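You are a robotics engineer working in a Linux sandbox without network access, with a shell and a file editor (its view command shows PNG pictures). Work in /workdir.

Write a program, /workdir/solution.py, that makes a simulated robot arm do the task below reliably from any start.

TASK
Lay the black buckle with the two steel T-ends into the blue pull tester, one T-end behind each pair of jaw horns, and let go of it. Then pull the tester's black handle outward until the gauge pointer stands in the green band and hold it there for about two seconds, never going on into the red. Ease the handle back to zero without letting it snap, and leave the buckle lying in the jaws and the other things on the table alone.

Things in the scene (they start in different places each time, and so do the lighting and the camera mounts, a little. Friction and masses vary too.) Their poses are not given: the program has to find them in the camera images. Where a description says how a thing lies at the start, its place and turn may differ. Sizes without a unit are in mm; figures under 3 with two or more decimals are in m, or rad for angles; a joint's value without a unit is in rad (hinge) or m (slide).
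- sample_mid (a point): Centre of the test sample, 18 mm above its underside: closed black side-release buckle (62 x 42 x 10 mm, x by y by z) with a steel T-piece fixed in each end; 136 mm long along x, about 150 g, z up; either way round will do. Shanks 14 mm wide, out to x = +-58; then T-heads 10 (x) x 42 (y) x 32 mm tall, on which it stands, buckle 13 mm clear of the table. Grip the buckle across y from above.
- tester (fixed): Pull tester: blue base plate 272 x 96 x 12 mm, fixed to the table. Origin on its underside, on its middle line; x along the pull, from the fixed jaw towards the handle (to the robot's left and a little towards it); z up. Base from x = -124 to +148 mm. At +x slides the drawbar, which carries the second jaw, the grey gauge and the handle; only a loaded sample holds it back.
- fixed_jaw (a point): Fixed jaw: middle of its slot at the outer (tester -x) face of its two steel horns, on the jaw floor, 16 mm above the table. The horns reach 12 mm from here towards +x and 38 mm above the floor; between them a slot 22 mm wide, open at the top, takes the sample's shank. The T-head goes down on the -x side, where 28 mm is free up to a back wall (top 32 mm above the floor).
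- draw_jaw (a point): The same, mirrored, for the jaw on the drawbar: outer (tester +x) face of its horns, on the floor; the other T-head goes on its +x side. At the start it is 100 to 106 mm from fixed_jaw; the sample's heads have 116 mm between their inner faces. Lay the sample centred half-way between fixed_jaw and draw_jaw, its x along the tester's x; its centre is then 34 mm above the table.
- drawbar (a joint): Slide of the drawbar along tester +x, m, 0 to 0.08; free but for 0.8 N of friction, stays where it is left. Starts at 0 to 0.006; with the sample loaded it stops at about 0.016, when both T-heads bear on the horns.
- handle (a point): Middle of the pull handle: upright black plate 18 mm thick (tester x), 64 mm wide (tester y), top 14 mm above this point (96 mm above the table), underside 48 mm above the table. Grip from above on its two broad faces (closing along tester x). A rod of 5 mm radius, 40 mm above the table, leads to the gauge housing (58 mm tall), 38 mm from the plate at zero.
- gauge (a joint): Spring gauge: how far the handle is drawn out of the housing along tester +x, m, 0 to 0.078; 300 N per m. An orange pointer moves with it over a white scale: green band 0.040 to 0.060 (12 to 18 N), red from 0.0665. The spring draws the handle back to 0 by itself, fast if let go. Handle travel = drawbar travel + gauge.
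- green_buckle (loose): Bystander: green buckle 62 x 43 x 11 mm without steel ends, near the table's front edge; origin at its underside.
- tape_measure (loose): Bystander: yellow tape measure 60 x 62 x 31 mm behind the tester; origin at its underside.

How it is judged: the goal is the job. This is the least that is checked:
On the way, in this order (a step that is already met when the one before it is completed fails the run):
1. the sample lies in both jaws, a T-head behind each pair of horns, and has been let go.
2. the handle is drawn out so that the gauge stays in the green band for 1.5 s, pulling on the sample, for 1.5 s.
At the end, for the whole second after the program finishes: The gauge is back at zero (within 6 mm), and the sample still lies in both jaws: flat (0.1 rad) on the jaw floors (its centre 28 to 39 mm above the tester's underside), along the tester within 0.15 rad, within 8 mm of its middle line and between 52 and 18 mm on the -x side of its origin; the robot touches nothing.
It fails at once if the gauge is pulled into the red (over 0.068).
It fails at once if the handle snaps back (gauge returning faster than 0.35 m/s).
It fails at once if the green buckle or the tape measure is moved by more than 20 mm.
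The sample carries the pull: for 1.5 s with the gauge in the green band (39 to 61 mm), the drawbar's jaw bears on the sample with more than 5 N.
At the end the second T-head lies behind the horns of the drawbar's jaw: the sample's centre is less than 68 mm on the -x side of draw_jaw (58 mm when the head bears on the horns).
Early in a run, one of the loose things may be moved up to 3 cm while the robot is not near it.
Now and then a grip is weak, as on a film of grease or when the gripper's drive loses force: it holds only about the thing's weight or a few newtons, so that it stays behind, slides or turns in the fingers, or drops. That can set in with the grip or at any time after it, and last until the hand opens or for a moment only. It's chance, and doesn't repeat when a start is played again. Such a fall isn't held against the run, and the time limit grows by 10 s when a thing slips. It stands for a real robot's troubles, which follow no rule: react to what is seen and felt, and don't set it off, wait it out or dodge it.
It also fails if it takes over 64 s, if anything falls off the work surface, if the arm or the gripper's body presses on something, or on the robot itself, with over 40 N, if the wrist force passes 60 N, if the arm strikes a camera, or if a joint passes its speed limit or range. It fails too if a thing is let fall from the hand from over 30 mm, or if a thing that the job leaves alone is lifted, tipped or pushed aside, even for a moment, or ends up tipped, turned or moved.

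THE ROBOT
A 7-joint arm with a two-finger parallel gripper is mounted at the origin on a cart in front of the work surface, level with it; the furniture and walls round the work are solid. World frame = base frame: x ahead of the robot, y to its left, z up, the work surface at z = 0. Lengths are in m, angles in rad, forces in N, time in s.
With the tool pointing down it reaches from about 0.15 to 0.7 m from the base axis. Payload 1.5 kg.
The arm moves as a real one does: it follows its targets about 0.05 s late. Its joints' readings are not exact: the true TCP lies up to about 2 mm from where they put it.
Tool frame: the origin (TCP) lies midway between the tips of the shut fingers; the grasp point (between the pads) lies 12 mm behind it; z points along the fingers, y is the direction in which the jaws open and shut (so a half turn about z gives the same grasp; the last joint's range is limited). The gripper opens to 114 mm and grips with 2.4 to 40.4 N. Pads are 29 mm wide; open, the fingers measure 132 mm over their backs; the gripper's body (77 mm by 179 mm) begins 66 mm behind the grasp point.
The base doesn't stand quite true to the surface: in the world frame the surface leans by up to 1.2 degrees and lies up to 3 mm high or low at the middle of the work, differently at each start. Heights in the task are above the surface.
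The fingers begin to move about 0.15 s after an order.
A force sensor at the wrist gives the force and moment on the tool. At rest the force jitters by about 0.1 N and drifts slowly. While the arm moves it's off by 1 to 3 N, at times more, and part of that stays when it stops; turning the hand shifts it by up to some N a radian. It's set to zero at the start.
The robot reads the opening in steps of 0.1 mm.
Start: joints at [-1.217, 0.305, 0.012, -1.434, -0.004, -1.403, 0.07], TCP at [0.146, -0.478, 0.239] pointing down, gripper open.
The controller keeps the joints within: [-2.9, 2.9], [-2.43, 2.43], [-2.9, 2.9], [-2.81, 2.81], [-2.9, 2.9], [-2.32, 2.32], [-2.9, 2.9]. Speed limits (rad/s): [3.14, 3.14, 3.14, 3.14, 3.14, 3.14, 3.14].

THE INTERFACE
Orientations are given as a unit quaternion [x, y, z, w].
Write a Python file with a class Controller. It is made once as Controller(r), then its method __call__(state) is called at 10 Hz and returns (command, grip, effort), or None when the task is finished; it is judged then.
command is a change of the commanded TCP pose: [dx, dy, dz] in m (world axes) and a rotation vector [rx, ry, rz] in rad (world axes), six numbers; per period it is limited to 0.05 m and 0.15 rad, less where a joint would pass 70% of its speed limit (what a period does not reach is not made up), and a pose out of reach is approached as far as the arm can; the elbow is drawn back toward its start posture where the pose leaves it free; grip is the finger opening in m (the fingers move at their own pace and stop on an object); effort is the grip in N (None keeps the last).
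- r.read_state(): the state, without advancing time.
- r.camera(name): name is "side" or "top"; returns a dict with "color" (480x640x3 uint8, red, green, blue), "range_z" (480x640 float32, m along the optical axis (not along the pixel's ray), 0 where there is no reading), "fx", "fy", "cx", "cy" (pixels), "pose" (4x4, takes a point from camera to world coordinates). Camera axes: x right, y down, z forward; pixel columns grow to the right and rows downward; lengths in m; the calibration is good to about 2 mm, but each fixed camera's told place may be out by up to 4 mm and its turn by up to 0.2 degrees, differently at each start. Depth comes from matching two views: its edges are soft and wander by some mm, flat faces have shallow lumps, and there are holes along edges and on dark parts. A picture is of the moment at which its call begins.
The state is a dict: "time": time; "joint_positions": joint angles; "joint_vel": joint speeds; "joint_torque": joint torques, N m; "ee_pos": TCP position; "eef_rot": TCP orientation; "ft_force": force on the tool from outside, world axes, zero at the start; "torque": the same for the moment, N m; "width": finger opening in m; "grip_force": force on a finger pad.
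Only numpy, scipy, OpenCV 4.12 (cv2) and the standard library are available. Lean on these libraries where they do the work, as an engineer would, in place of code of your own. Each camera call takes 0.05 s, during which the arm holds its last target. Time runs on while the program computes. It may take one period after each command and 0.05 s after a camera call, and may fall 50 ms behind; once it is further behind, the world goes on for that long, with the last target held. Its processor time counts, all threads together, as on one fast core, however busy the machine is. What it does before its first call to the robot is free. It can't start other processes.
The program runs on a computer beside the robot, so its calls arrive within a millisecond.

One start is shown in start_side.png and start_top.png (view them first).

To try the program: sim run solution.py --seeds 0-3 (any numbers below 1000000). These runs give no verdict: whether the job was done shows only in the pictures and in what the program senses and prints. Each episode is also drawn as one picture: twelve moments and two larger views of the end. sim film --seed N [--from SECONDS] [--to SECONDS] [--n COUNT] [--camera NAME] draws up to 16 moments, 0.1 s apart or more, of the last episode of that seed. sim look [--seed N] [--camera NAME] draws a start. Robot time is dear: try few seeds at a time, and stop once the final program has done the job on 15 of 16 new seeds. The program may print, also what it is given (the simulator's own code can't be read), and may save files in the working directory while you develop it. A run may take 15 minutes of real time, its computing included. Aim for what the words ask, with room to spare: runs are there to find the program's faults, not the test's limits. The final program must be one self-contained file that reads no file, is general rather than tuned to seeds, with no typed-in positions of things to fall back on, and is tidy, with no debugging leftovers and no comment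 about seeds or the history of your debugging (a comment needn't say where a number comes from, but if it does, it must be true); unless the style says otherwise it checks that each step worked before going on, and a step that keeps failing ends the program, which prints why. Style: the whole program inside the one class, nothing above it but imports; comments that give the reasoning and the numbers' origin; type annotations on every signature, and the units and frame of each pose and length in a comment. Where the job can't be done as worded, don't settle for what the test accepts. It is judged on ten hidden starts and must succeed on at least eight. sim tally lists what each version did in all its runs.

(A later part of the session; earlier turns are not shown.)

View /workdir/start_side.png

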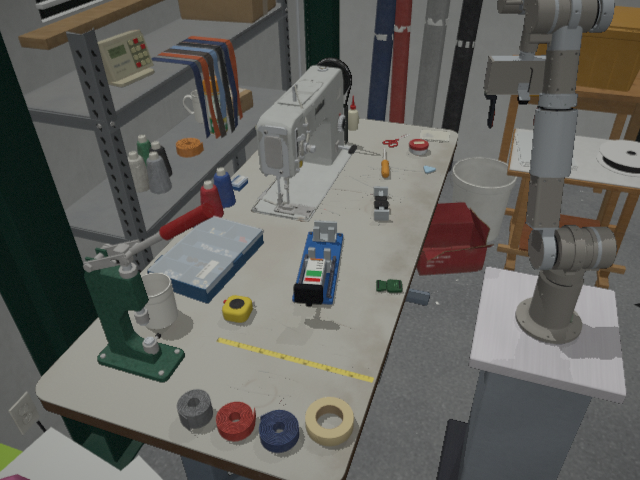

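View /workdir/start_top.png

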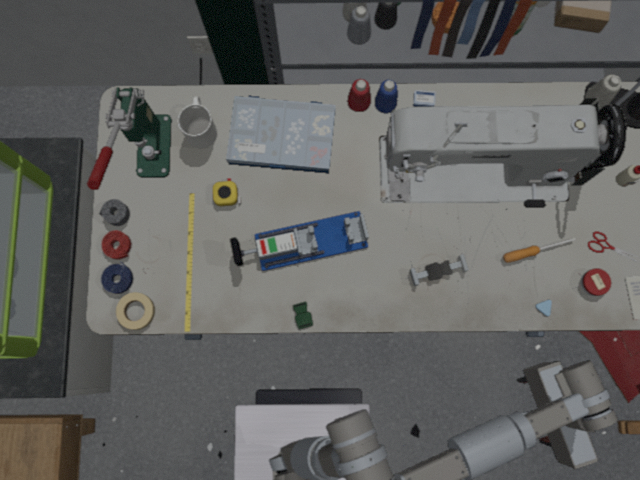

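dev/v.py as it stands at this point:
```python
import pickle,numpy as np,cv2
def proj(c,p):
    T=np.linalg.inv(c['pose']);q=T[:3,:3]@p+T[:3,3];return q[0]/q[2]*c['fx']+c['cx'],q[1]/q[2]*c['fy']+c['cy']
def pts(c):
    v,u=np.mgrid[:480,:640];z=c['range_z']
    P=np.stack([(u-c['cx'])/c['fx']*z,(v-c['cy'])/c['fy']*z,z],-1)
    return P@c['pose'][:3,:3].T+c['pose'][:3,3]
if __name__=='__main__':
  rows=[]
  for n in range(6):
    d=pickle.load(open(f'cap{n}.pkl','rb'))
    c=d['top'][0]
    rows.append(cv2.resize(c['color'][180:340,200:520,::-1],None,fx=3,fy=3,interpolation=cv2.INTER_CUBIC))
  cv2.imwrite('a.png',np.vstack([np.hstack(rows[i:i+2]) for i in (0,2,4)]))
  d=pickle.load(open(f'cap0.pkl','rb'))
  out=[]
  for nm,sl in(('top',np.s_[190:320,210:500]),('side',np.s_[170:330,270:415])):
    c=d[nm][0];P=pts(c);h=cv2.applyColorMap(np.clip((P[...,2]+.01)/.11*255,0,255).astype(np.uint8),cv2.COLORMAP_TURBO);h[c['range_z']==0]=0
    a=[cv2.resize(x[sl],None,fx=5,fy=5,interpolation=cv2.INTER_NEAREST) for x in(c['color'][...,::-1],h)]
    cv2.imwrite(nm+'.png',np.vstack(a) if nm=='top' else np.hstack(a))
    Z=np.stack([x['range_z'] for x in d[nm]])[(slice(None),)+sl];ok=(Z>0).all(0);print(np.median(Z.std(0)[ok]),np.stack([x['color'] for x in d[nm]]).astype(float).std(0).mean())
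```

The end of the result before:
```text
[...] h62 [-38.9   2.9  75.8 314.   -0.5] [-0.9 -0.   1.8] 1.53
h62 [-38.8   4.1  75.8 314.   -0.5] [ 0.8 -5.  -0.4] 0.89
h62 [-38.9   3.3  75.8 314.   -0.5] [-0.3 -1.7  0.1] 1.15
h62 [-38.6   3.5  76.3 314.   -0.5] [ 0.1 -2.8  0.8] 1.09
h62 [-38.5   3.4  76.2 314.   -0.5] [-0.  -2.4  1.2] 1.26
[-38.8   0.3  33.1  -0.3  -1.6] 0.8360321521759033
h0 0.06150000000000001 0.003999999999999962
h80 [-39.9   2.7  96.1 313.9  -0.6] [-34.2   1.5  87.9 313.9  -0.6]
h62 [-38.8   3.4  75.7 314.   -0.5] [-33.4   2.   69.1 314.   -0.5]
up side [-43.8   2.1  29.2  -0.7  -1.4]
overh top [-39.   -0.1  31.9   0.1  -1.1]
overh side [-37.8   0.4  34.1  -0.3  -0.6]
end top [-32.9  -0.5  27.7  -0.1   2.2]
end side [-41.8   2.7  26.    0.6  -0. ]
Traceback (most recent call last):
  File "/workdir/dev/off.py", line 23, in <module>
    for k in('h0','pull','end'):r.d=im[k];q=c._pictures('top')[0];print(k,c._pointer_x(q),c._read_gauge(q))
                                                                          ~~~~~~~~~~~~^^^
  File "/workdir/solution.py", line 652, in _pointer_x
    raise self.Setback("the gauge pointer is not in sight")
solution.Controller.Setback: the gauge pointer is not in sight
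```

```bash
cd /workdir; cat > dev/mk.sh <<'E'
#!/bin/sh
# solution + logging wrapper
cat /workdir/solution.py /workdir/dev/tail.py > /workdir/dev/logged.py
E
cat > dev/tail.py <<'E'

import pickle
np.set_printoptions(suppress=True,precision=1,linewidth=200)
Base=Controller
def show(T):return np.r_[T[:3,3]*1e3,np.arctan2(T[1,0],T[0,0])*100,-T[2,0]*100]
class Controller(Base):
    Solid=Base.Solid
    def __init__(s,r):s.log=[];s.pics=[];s.gs=[];super().__init__(r)
    def T(s):return '%.1f'%s.robot.read_state()['time']
    def __call__(s,st):
        o=super().__call__(st);s.log.append(dict(st,cmd=s.target[:3,3].copy(),opening=s.opening))
        if o is None:
            print('gauge',np.array(s.gs)*1e3);n='/workdir/dev/run_%d_%d.pkl'%tuple(s.tester[:2,3]*1e3);print(n);pickle.dump((s.log,s.pics),open(n,'wb'))
        return o
    def _pictures(s,*n):
        p=super()._pictures(*n)
        if len(s.pics)<9 or len(n)>1:s.pics.append((s.state,p))
        return p
    def _survey(s):
        p=super()._survey();print(s.T(),'tester',show(s.tester),'d %.1f'%(s.slide*1e3));return p
    def _find_sample(s,p):
        x=super()._find_sample(p);print(s.T(),'sample',show(x),'local',show(np.linalg.inv(s.tester)@x));return x
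    def _follow_sample(s,x):
        y=super()._follow_sample(x)
        if y is not x:print('moved',show(y)-show(x))
        return y
    def _measure_held_sample(s):
        S,H=super()._measure_held_sample();print(s.T(),'held',show(np.linalg.inv(s.tester)@S),'aim %.1f'%(-40+s.slide*500),'err',s.hand_error*1e3,'inhand',show(np.linalg.inv(s._pose(s.hand_error)@H)@S),'w %.1f'%(s.state['width']*1e3));return S,H
    def _read_gauge(s,p):
        g=super()._read_gauge(p);s.gs.append(g);return g
E
sh dev/mk.sh; sim run dev/logged.py --seeds 0-3
```

```text
seed 0: ran (24.57 s, 1.97 s of it while the program computed)
  peaks (forces smoothed over 0.04 s; joint_speed as a share of its limit): {'wrist_N': 25.71, 'joint_speed': 0.48}
  printed:
    0.7 tester [595.2 -46.8   0.1 175.7  -1.2] d 5.4
    1.0 sample [ 431.1 -224.6   15.9  289.6   -0.3] local [-144.1  194.1   18.   113.8    0. ]
    7.9 held [ -39.    -1.4   87.9 -314.1   -0.1] aim -37.3 err [1.2 1.3 0.2] inhand [ 2.4  0.   9.3 -0.  -0. ] w 42.3
    14.3 sample [603.9 -82.9  17.6 180.9  -1.1] local [-36.8  -2.   18.    5.2   0. ]
    Loading: the sample does not lie in both jaws.
    18.1 sample [604.1 -82.7  17.6 181.   -1.1] local [-36.7  -2.2  18.    5.2   0. ]
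    moved [  6.6 -30.3  -0.4   1.6   0. ]
    Loading: the fingers did not close on the buckle.
    Giving up: the hand ran into something.
    gauge []
    /workdir/dev/run_595_-46.pkl
seed 1: ran (28.08 s, 1.98 s of it while the program computed)
  peaks (forces smoothed over 0.04 s; joint_speed as a share of its limit): {'wrist_N': 22.65, 'joint_speed': 0.48}
  printed:
    0.9 tester [505.2 -34.1   0.  212.7  -0.7] d 0.3
    1.1 sample [ 416.2 -323.7   19.5  122.6    0.6] local [-198.8  228.7   18.   -90.1    0. ]
    8.0 held [-42.5   2.7  86.3 313.7   0. ] aim -39.8 err [-0.8  0.1  1.7] inhand [1.3 0.  7.1 0.  0. ] w 42.4
    14.6 sample [526.7 -67.2  31.7 212.2  -1.3] local [-39.3  -0.4  32.   -0.5  -0.6]
    26.8 sample [522.8 -60.4  33.7 212.8  -1.3] local [-31.4  -0.7  33.9   0.1  -0.6]
    Done: sample tested, gauge at zero, sample left in the jaws.
    gauge [39.  41.  42.5 44.  45.  46.5 47.  48.  48.5 49.  49.5 49.5 50.  50.  50.  50.5 -0. ]
    /workdir/dev/run_505_-34.pkl
seed 2: ran (28.62 s, 1.87 s of it while the program computed)
  peaks (forces smoothed over 0.04 s; joint_speed as a share of its limit): {'wrist_N': 17.9, 'joint_speed': 0.4}
  printed:
    0.6 tester [505.6  87.4   0.1 178.8  -1.6] d 5.4
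    0.8 sample [ 507.6 -192.    13.2  265.6   -0.4] local [-273.    58.1   18.    86.8   -0. ]
    moved [14.7 13.2  0.3 -0.3 -0. ]
    8.1 held [-36.6  -5.2  95.8 314.   -9.3] aim -37.3 err [5.8 2.2 1.9] inhand [-0.5  0.  14.7 -0.  -9.3] w 42.3
    14.0 sample [512.1  53.4  32.9 179.   -2.5] local [-34.1   0.7  33.4   0.1  -0.9]
    27.3 sample [511.6  55.8  33.5 179.   -3.3] local [-31.6   0.7  34.    0.1  -1.6]
    Done: sample tested, gauge at zero, sample left in the jaws.
    gauge [36.  39.5 41.5 42.5 44.  44.5 45.5 46.5 47.5 48.  48.5 49.  49.  49.5 49.5 49.5 49.5 -0.5]
    /workdir/dev/run_505_87.pkl
seed 3: ran (30.04 s, 1.59 s of it while the program computed)
  peaks (forces smoothed over 0.04 s; joint_speed as a share of its limit): {'wrist_N': 17.04, 'joint_speed': 0.31}
  printed:
    0.7 tester [597.4  60.8   0.1 198.2   0.8] d 1.9
    0.9 sample [ 562.9 -373.4   16.2  297.     2.4] local [-384.2  204.9   18.    98.8    0. ]
    9.1 held [ -44.9    1.7   81.1 -313.9   -0. ] aim -39.0 err [ 1.2 -4.2  1.4] inhand [ 1.  -0.   2.5 -0.  -0. ] w 42.3
    15.3 sample [612.6  24.4  33.4 199.8   0.4] local [-39.7  -0.1  33.    1.5  -0.4]
    28.7 sample [608.7  32.8  34.7 198.8   0.2] local [-30.5   0.1  34.4   0.6  -0.6]
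    Done: sample tested, gauge at zero, sample left in the jaws.
    gauge [37.  40.  41.5 42.5 43.5 45.  46.  47.  47.5 48.5 48.5 49.  49.  49.  49.5 50.  50.   0.5]
    /workdir/dev/run_597_60.pkl
seed 0 drawn, picture: /workdir/pics/film_11_0.png
seed 1 drawn, picture: /workdir/pics/film_11_1.png
seed 2 drawn, picture: /workdir/pics/film_11_2.png
seed 3 drawn, picture: /workdir/pics/film_11_3.png
4 run
```

View /workdir/pics/film_11_0.png

```bash
cd /workdir/dev; cat > lg.py <<'E'
import sys,pickle,numpy as np,cv2
np.set_printoptions(precision=1,suppress=True,linewidth=200)
log,pics=pickle.load(open(sys.argv[1],'rb'))
for l in log:
  if float(sys.argv[2])<=l['time']<=float(sys.argv[3]):print('%.1f'%l['time'],l['cmd']*1e3,(l['ee_pos']-l['cmd'])*1e3,l['ft_force'],'%.1f %.1f'%(l['width']*1e3,l['grip_force']))
E
cat > pv.py <<'E'
import sys,pickle,numpy as np,cv2
from v import proj
R=[]
for f in sys.argv[1:]:
  log,pics=pickle.load(open(f,'rb'));x,y=[int(a)/1e3 for a in f[:-4].split('_')[1:]]
  for st,ps in pics[2:6]:
    for c in ps:
      u,v=map(int,proj(c,np.array([x+.01,y-.04,.06])));a=cv2.resize(c['color'][v-48:v+48,u-48:u+48,::-1],None,fx=5,fy=5,interpolation=cv2.INTER_CUBIC);cv2.putText(a,'%.1f'%st['time'],(5,25),0,.8,(0,255,255),2);R.append(a)
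R+=[R[0]*0]*(-len(R)%4)
cv2.imwrite('a.png',np.vstack([np.hstack(R[i:i+4]) for i in range(0,len(R),4)]))
E
python3 lg.py run_595_-46.pkl 7 12; python3 pv.py run_595_-46.pkl run_505_87.pkl run_597_60.pkl
```

View /workdir/dev/a.png

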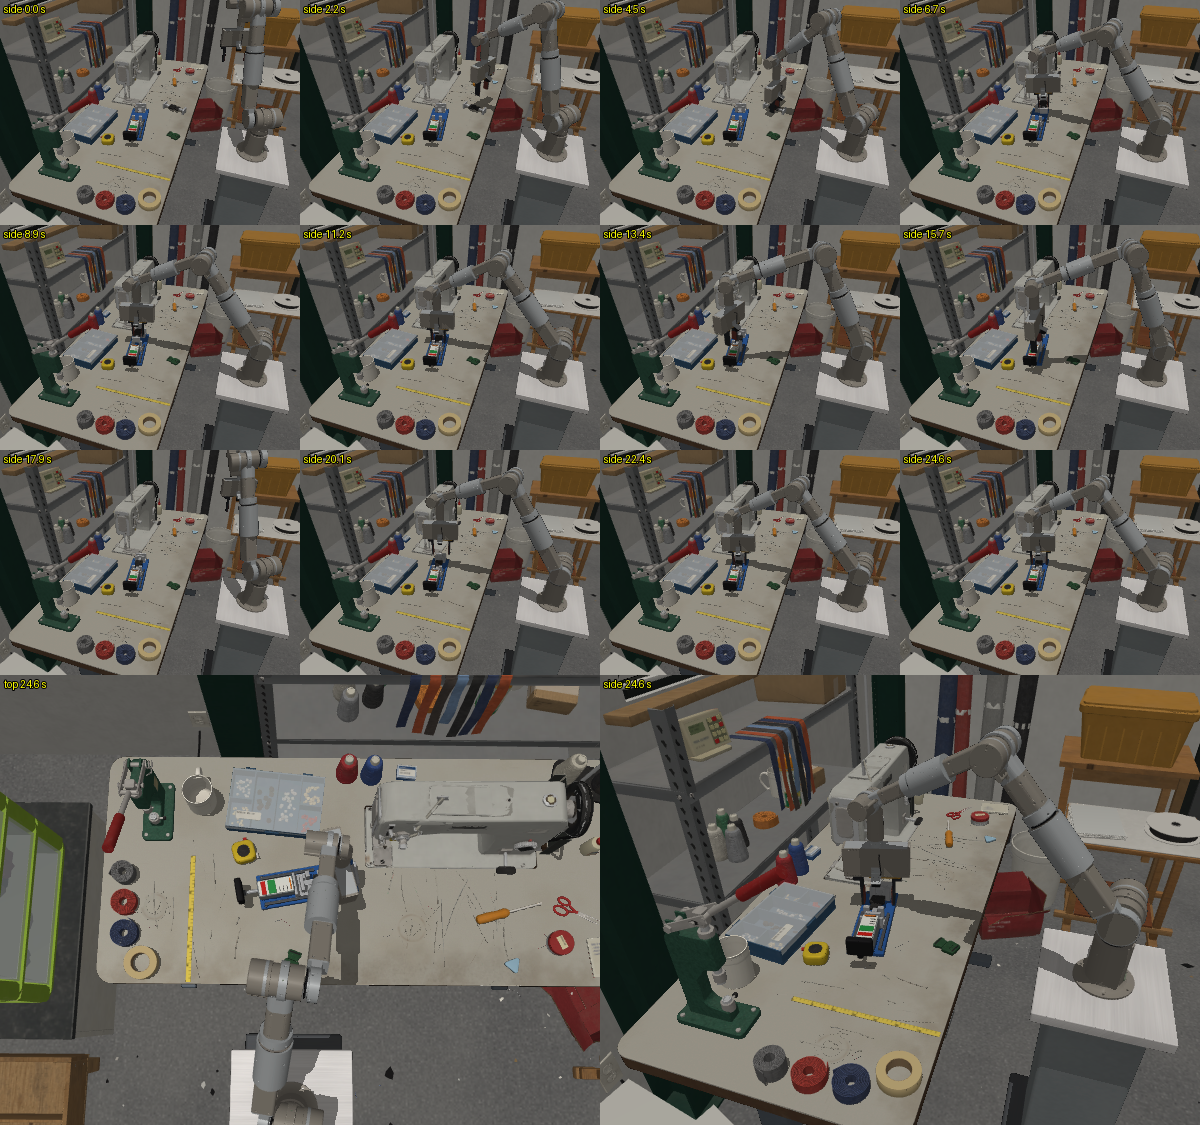

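```text
7.0 [602.1 -84.3  77.7] [-0.   0.4  2.2] [ 0.4  0.7 -1.5] 42.3 30.0
7.1 [602.1 -84.3  77.7] [ 0.2 -0.6  1.7] [-0.1  0.1 -1.5] 42.3 30.0
7.2 [602.1 -84.3  77.7] [-0.1 -0.6  1.1] [-0.   0.4 -1.6] 42.3 30.0
7.3 [602.1 -84.3  77.7] [-0.1 -0.5  0.6] [ 0.2  0.2 -1.7] 42.3 30.0
8.0 [601.7 -84.   77.8] [ 0.1 -1.2 -1.4] [ 0.2  0.3 -1.7] 42.3 30.0
8.1 [600.9 -83.2  77.9] [-0.1 -1.3 -3. ] [-0.2 -0.  -1.5] 42.3 30.0
8.2 [600.4 -82.8  78. ] [-0.9 -0.8 -4.4] [-0.   0.1 -1.7] 42.3 30.0
8.3 [600.4 -82.8  75.4] [-1.  -0.6 -2.3] [-0.2 -0.2 -0.8] 42.3 30.0
8.4 [600.4 -82.8  73.1] [-0.8 -0.7 -1.4] [-0.2 -0.1 -1.5] 42.3 30.0
8.5 [600.4 -82.8  70.7] [-0.6 -0.7 -0.4] [ 0.2  0.2 -1.7] 42.3 30.0
8.6 [600.4 -82.8  68.3] [-0.4 -0.7  0.6] [-0.1 -0.4 -1.7] 42.3 30.0
8.7 [600.4 -82.8  66. ] [-0.1 -0.7  1.7] [ 0.3  0.1 -1.5] 42.3 30.0
8.8 [600.4 -82.8  63.6] [ 0.2 -0.7  2.8] [-0.1  0.2 -1.7] 42.3 30.0
8.9 [600.4 -82.8  61.2] [ 0.3 -0.7  3.7] [-0.4 -0.2 -1.4] 42.3 30.0
9.0 [600.4 -82.8  58.8] [ 0.2 -0.6  2.9] [-0.2 -0.2 -1.2] 42.3 30.0
9.1 [600.4 -82.8  56.3] [-0.1 -0.5  1.9] [ 0.4  0.1 -1.3] 42.3 30.0
9.2 [600.4 -82.8  53.9] [-0.2 -0.5  1.2] [ 0.1  0.2 -1.7] 42.3 30.0
9.3 [600.4 -82.8  51.5] [-0.3 -0.5  0.8] [ 0.4  0.3 -1.6] 42.3 30.0
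9.4 [600.4 -82.8  49.1] [-0.3 -0.5  0.5] [-0.2  0.3 -1.2] 42.3 30.0
9.5 [600.4 -82.8  46.7] [-0.3 -0.5  0.4] [ 0.3  0.1 -2. ] 42.3 30.0
9.6 [600.4 -82.8  44.2] [-0.3 -0.4  0.4] [ 0.6 -0.4 -1.3] 42.3 30.0
9.7 [600.4 -82.8  41.8] [-0.3 -0.4  0.5] [ 0.1  0.  -1.6] 42.3 30.0
9.8 [600.4 -82.8  39.4] [-0.3 -0.4  0.5] [ 0.2  0.2 -1.2] 42.3 30.0
9.9 [600.4 -82.8  37. ] [-0.3 -0.4  0.5] [-0.1  0.3 -1.7] 42.3 30.0
10.0 [600.4 -82.8  34.6] [-0.3 -0.4  0.6] [-0.1  0.5 -1.8] 42.3 30.0
10.1 [600.4 -82.8  32.2] [-0.2 -0.4  0.6] [ 0.3  0.5 -1.9] 42.3 30.0
10.2 [600.4 -82.8  29.8] [-0.2 -0.3  0.6] [-0.4  0.5 -1.4] 42.3 30.0
10.3 [600.4 -82.8  27.4] [-0.2 -0.3  0.6] [-0.  -0.1 -1.7] 42.3 30.0
10.4 [600.4 -82.8  25. ] [-0.2 -0.3  0.7] [-0.1  0.7 -1.5] 42.3 30.0
10.5 [600.4 -82.8  22.6] [-0.2 -0.3  0.7] [0.6 0.8 5.8] 42.3 30.0
10.6 [600.4 -82.8  23.3] [-0.2 -0.3  0. ] [0.3 0.3 2.7] 42.3 30.0
10.7 [600.4 -82.8  23.3] [-0.2 -0.3 -0. ] [0.3 0.4 3. ] 42.3 30.0
10.8 [600.4 -82.8  23.3] [ 0.1 -0.3 -0.6] [ 0.  -0.2 -0.5] 44.8 0.0
10.9 [600.4 -82.8  23.3] [ 0.2 -0.5 -0.9] [ 0.2  0.  -0.1] 54.6 0.0
11.0 [600.4 -82.8  23.3] [-0.1 -0.4 -1. ] [ 0.1  0.1 -0.1] 59.4 0.0
11.1 [600.4 -82.8  23.3] [-0.1 -0.4 -1.1] [-0.1  0.  -0. ] 59.9 0.0
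11.2 [600.4 -82.8  23.3] [-0.3 -0.3 -1.2] [ 0.   0.1 -0.2] 60.0 0.0
11.3 [600.4 -82.8  27.1] [-0.8 -0.2 -5. ] [ 0.2  0.1 -0.8] 60.0 0.0
11.4 [600.2 -82.8  37.4] [ -4.9   0.4 -10.4] [-0.1 -0.7 -2.2] 60.0 0.0
11.5 [600.3 -82.8  52.7] [ -3.   -0.  -11.1] [ 0.2 -0.8 -1.5] 60.0 0.0
11.6 [600.4 -82.8  70.7] [ -0.7  -0.2 -10.8] [ 0.2 -0.6  1.5] 60.0 0.0
11.7 [600.4 -82.8  89.6] [ -0.8  -0.2 -10.8] [ 0.7 -1.7  0. ] 60.0 0.0
11.8 [600.4 -82.8 107.6] [-0.5 -0.3 -9.9] [-0.3 -0.6  0.3] 60.0 0.0
11.9 [600.4 -82.8 122.7] [-0.3 -0.3 -8.3] [ 1.1 -0.4 -0.1] 60.0 0.0
```

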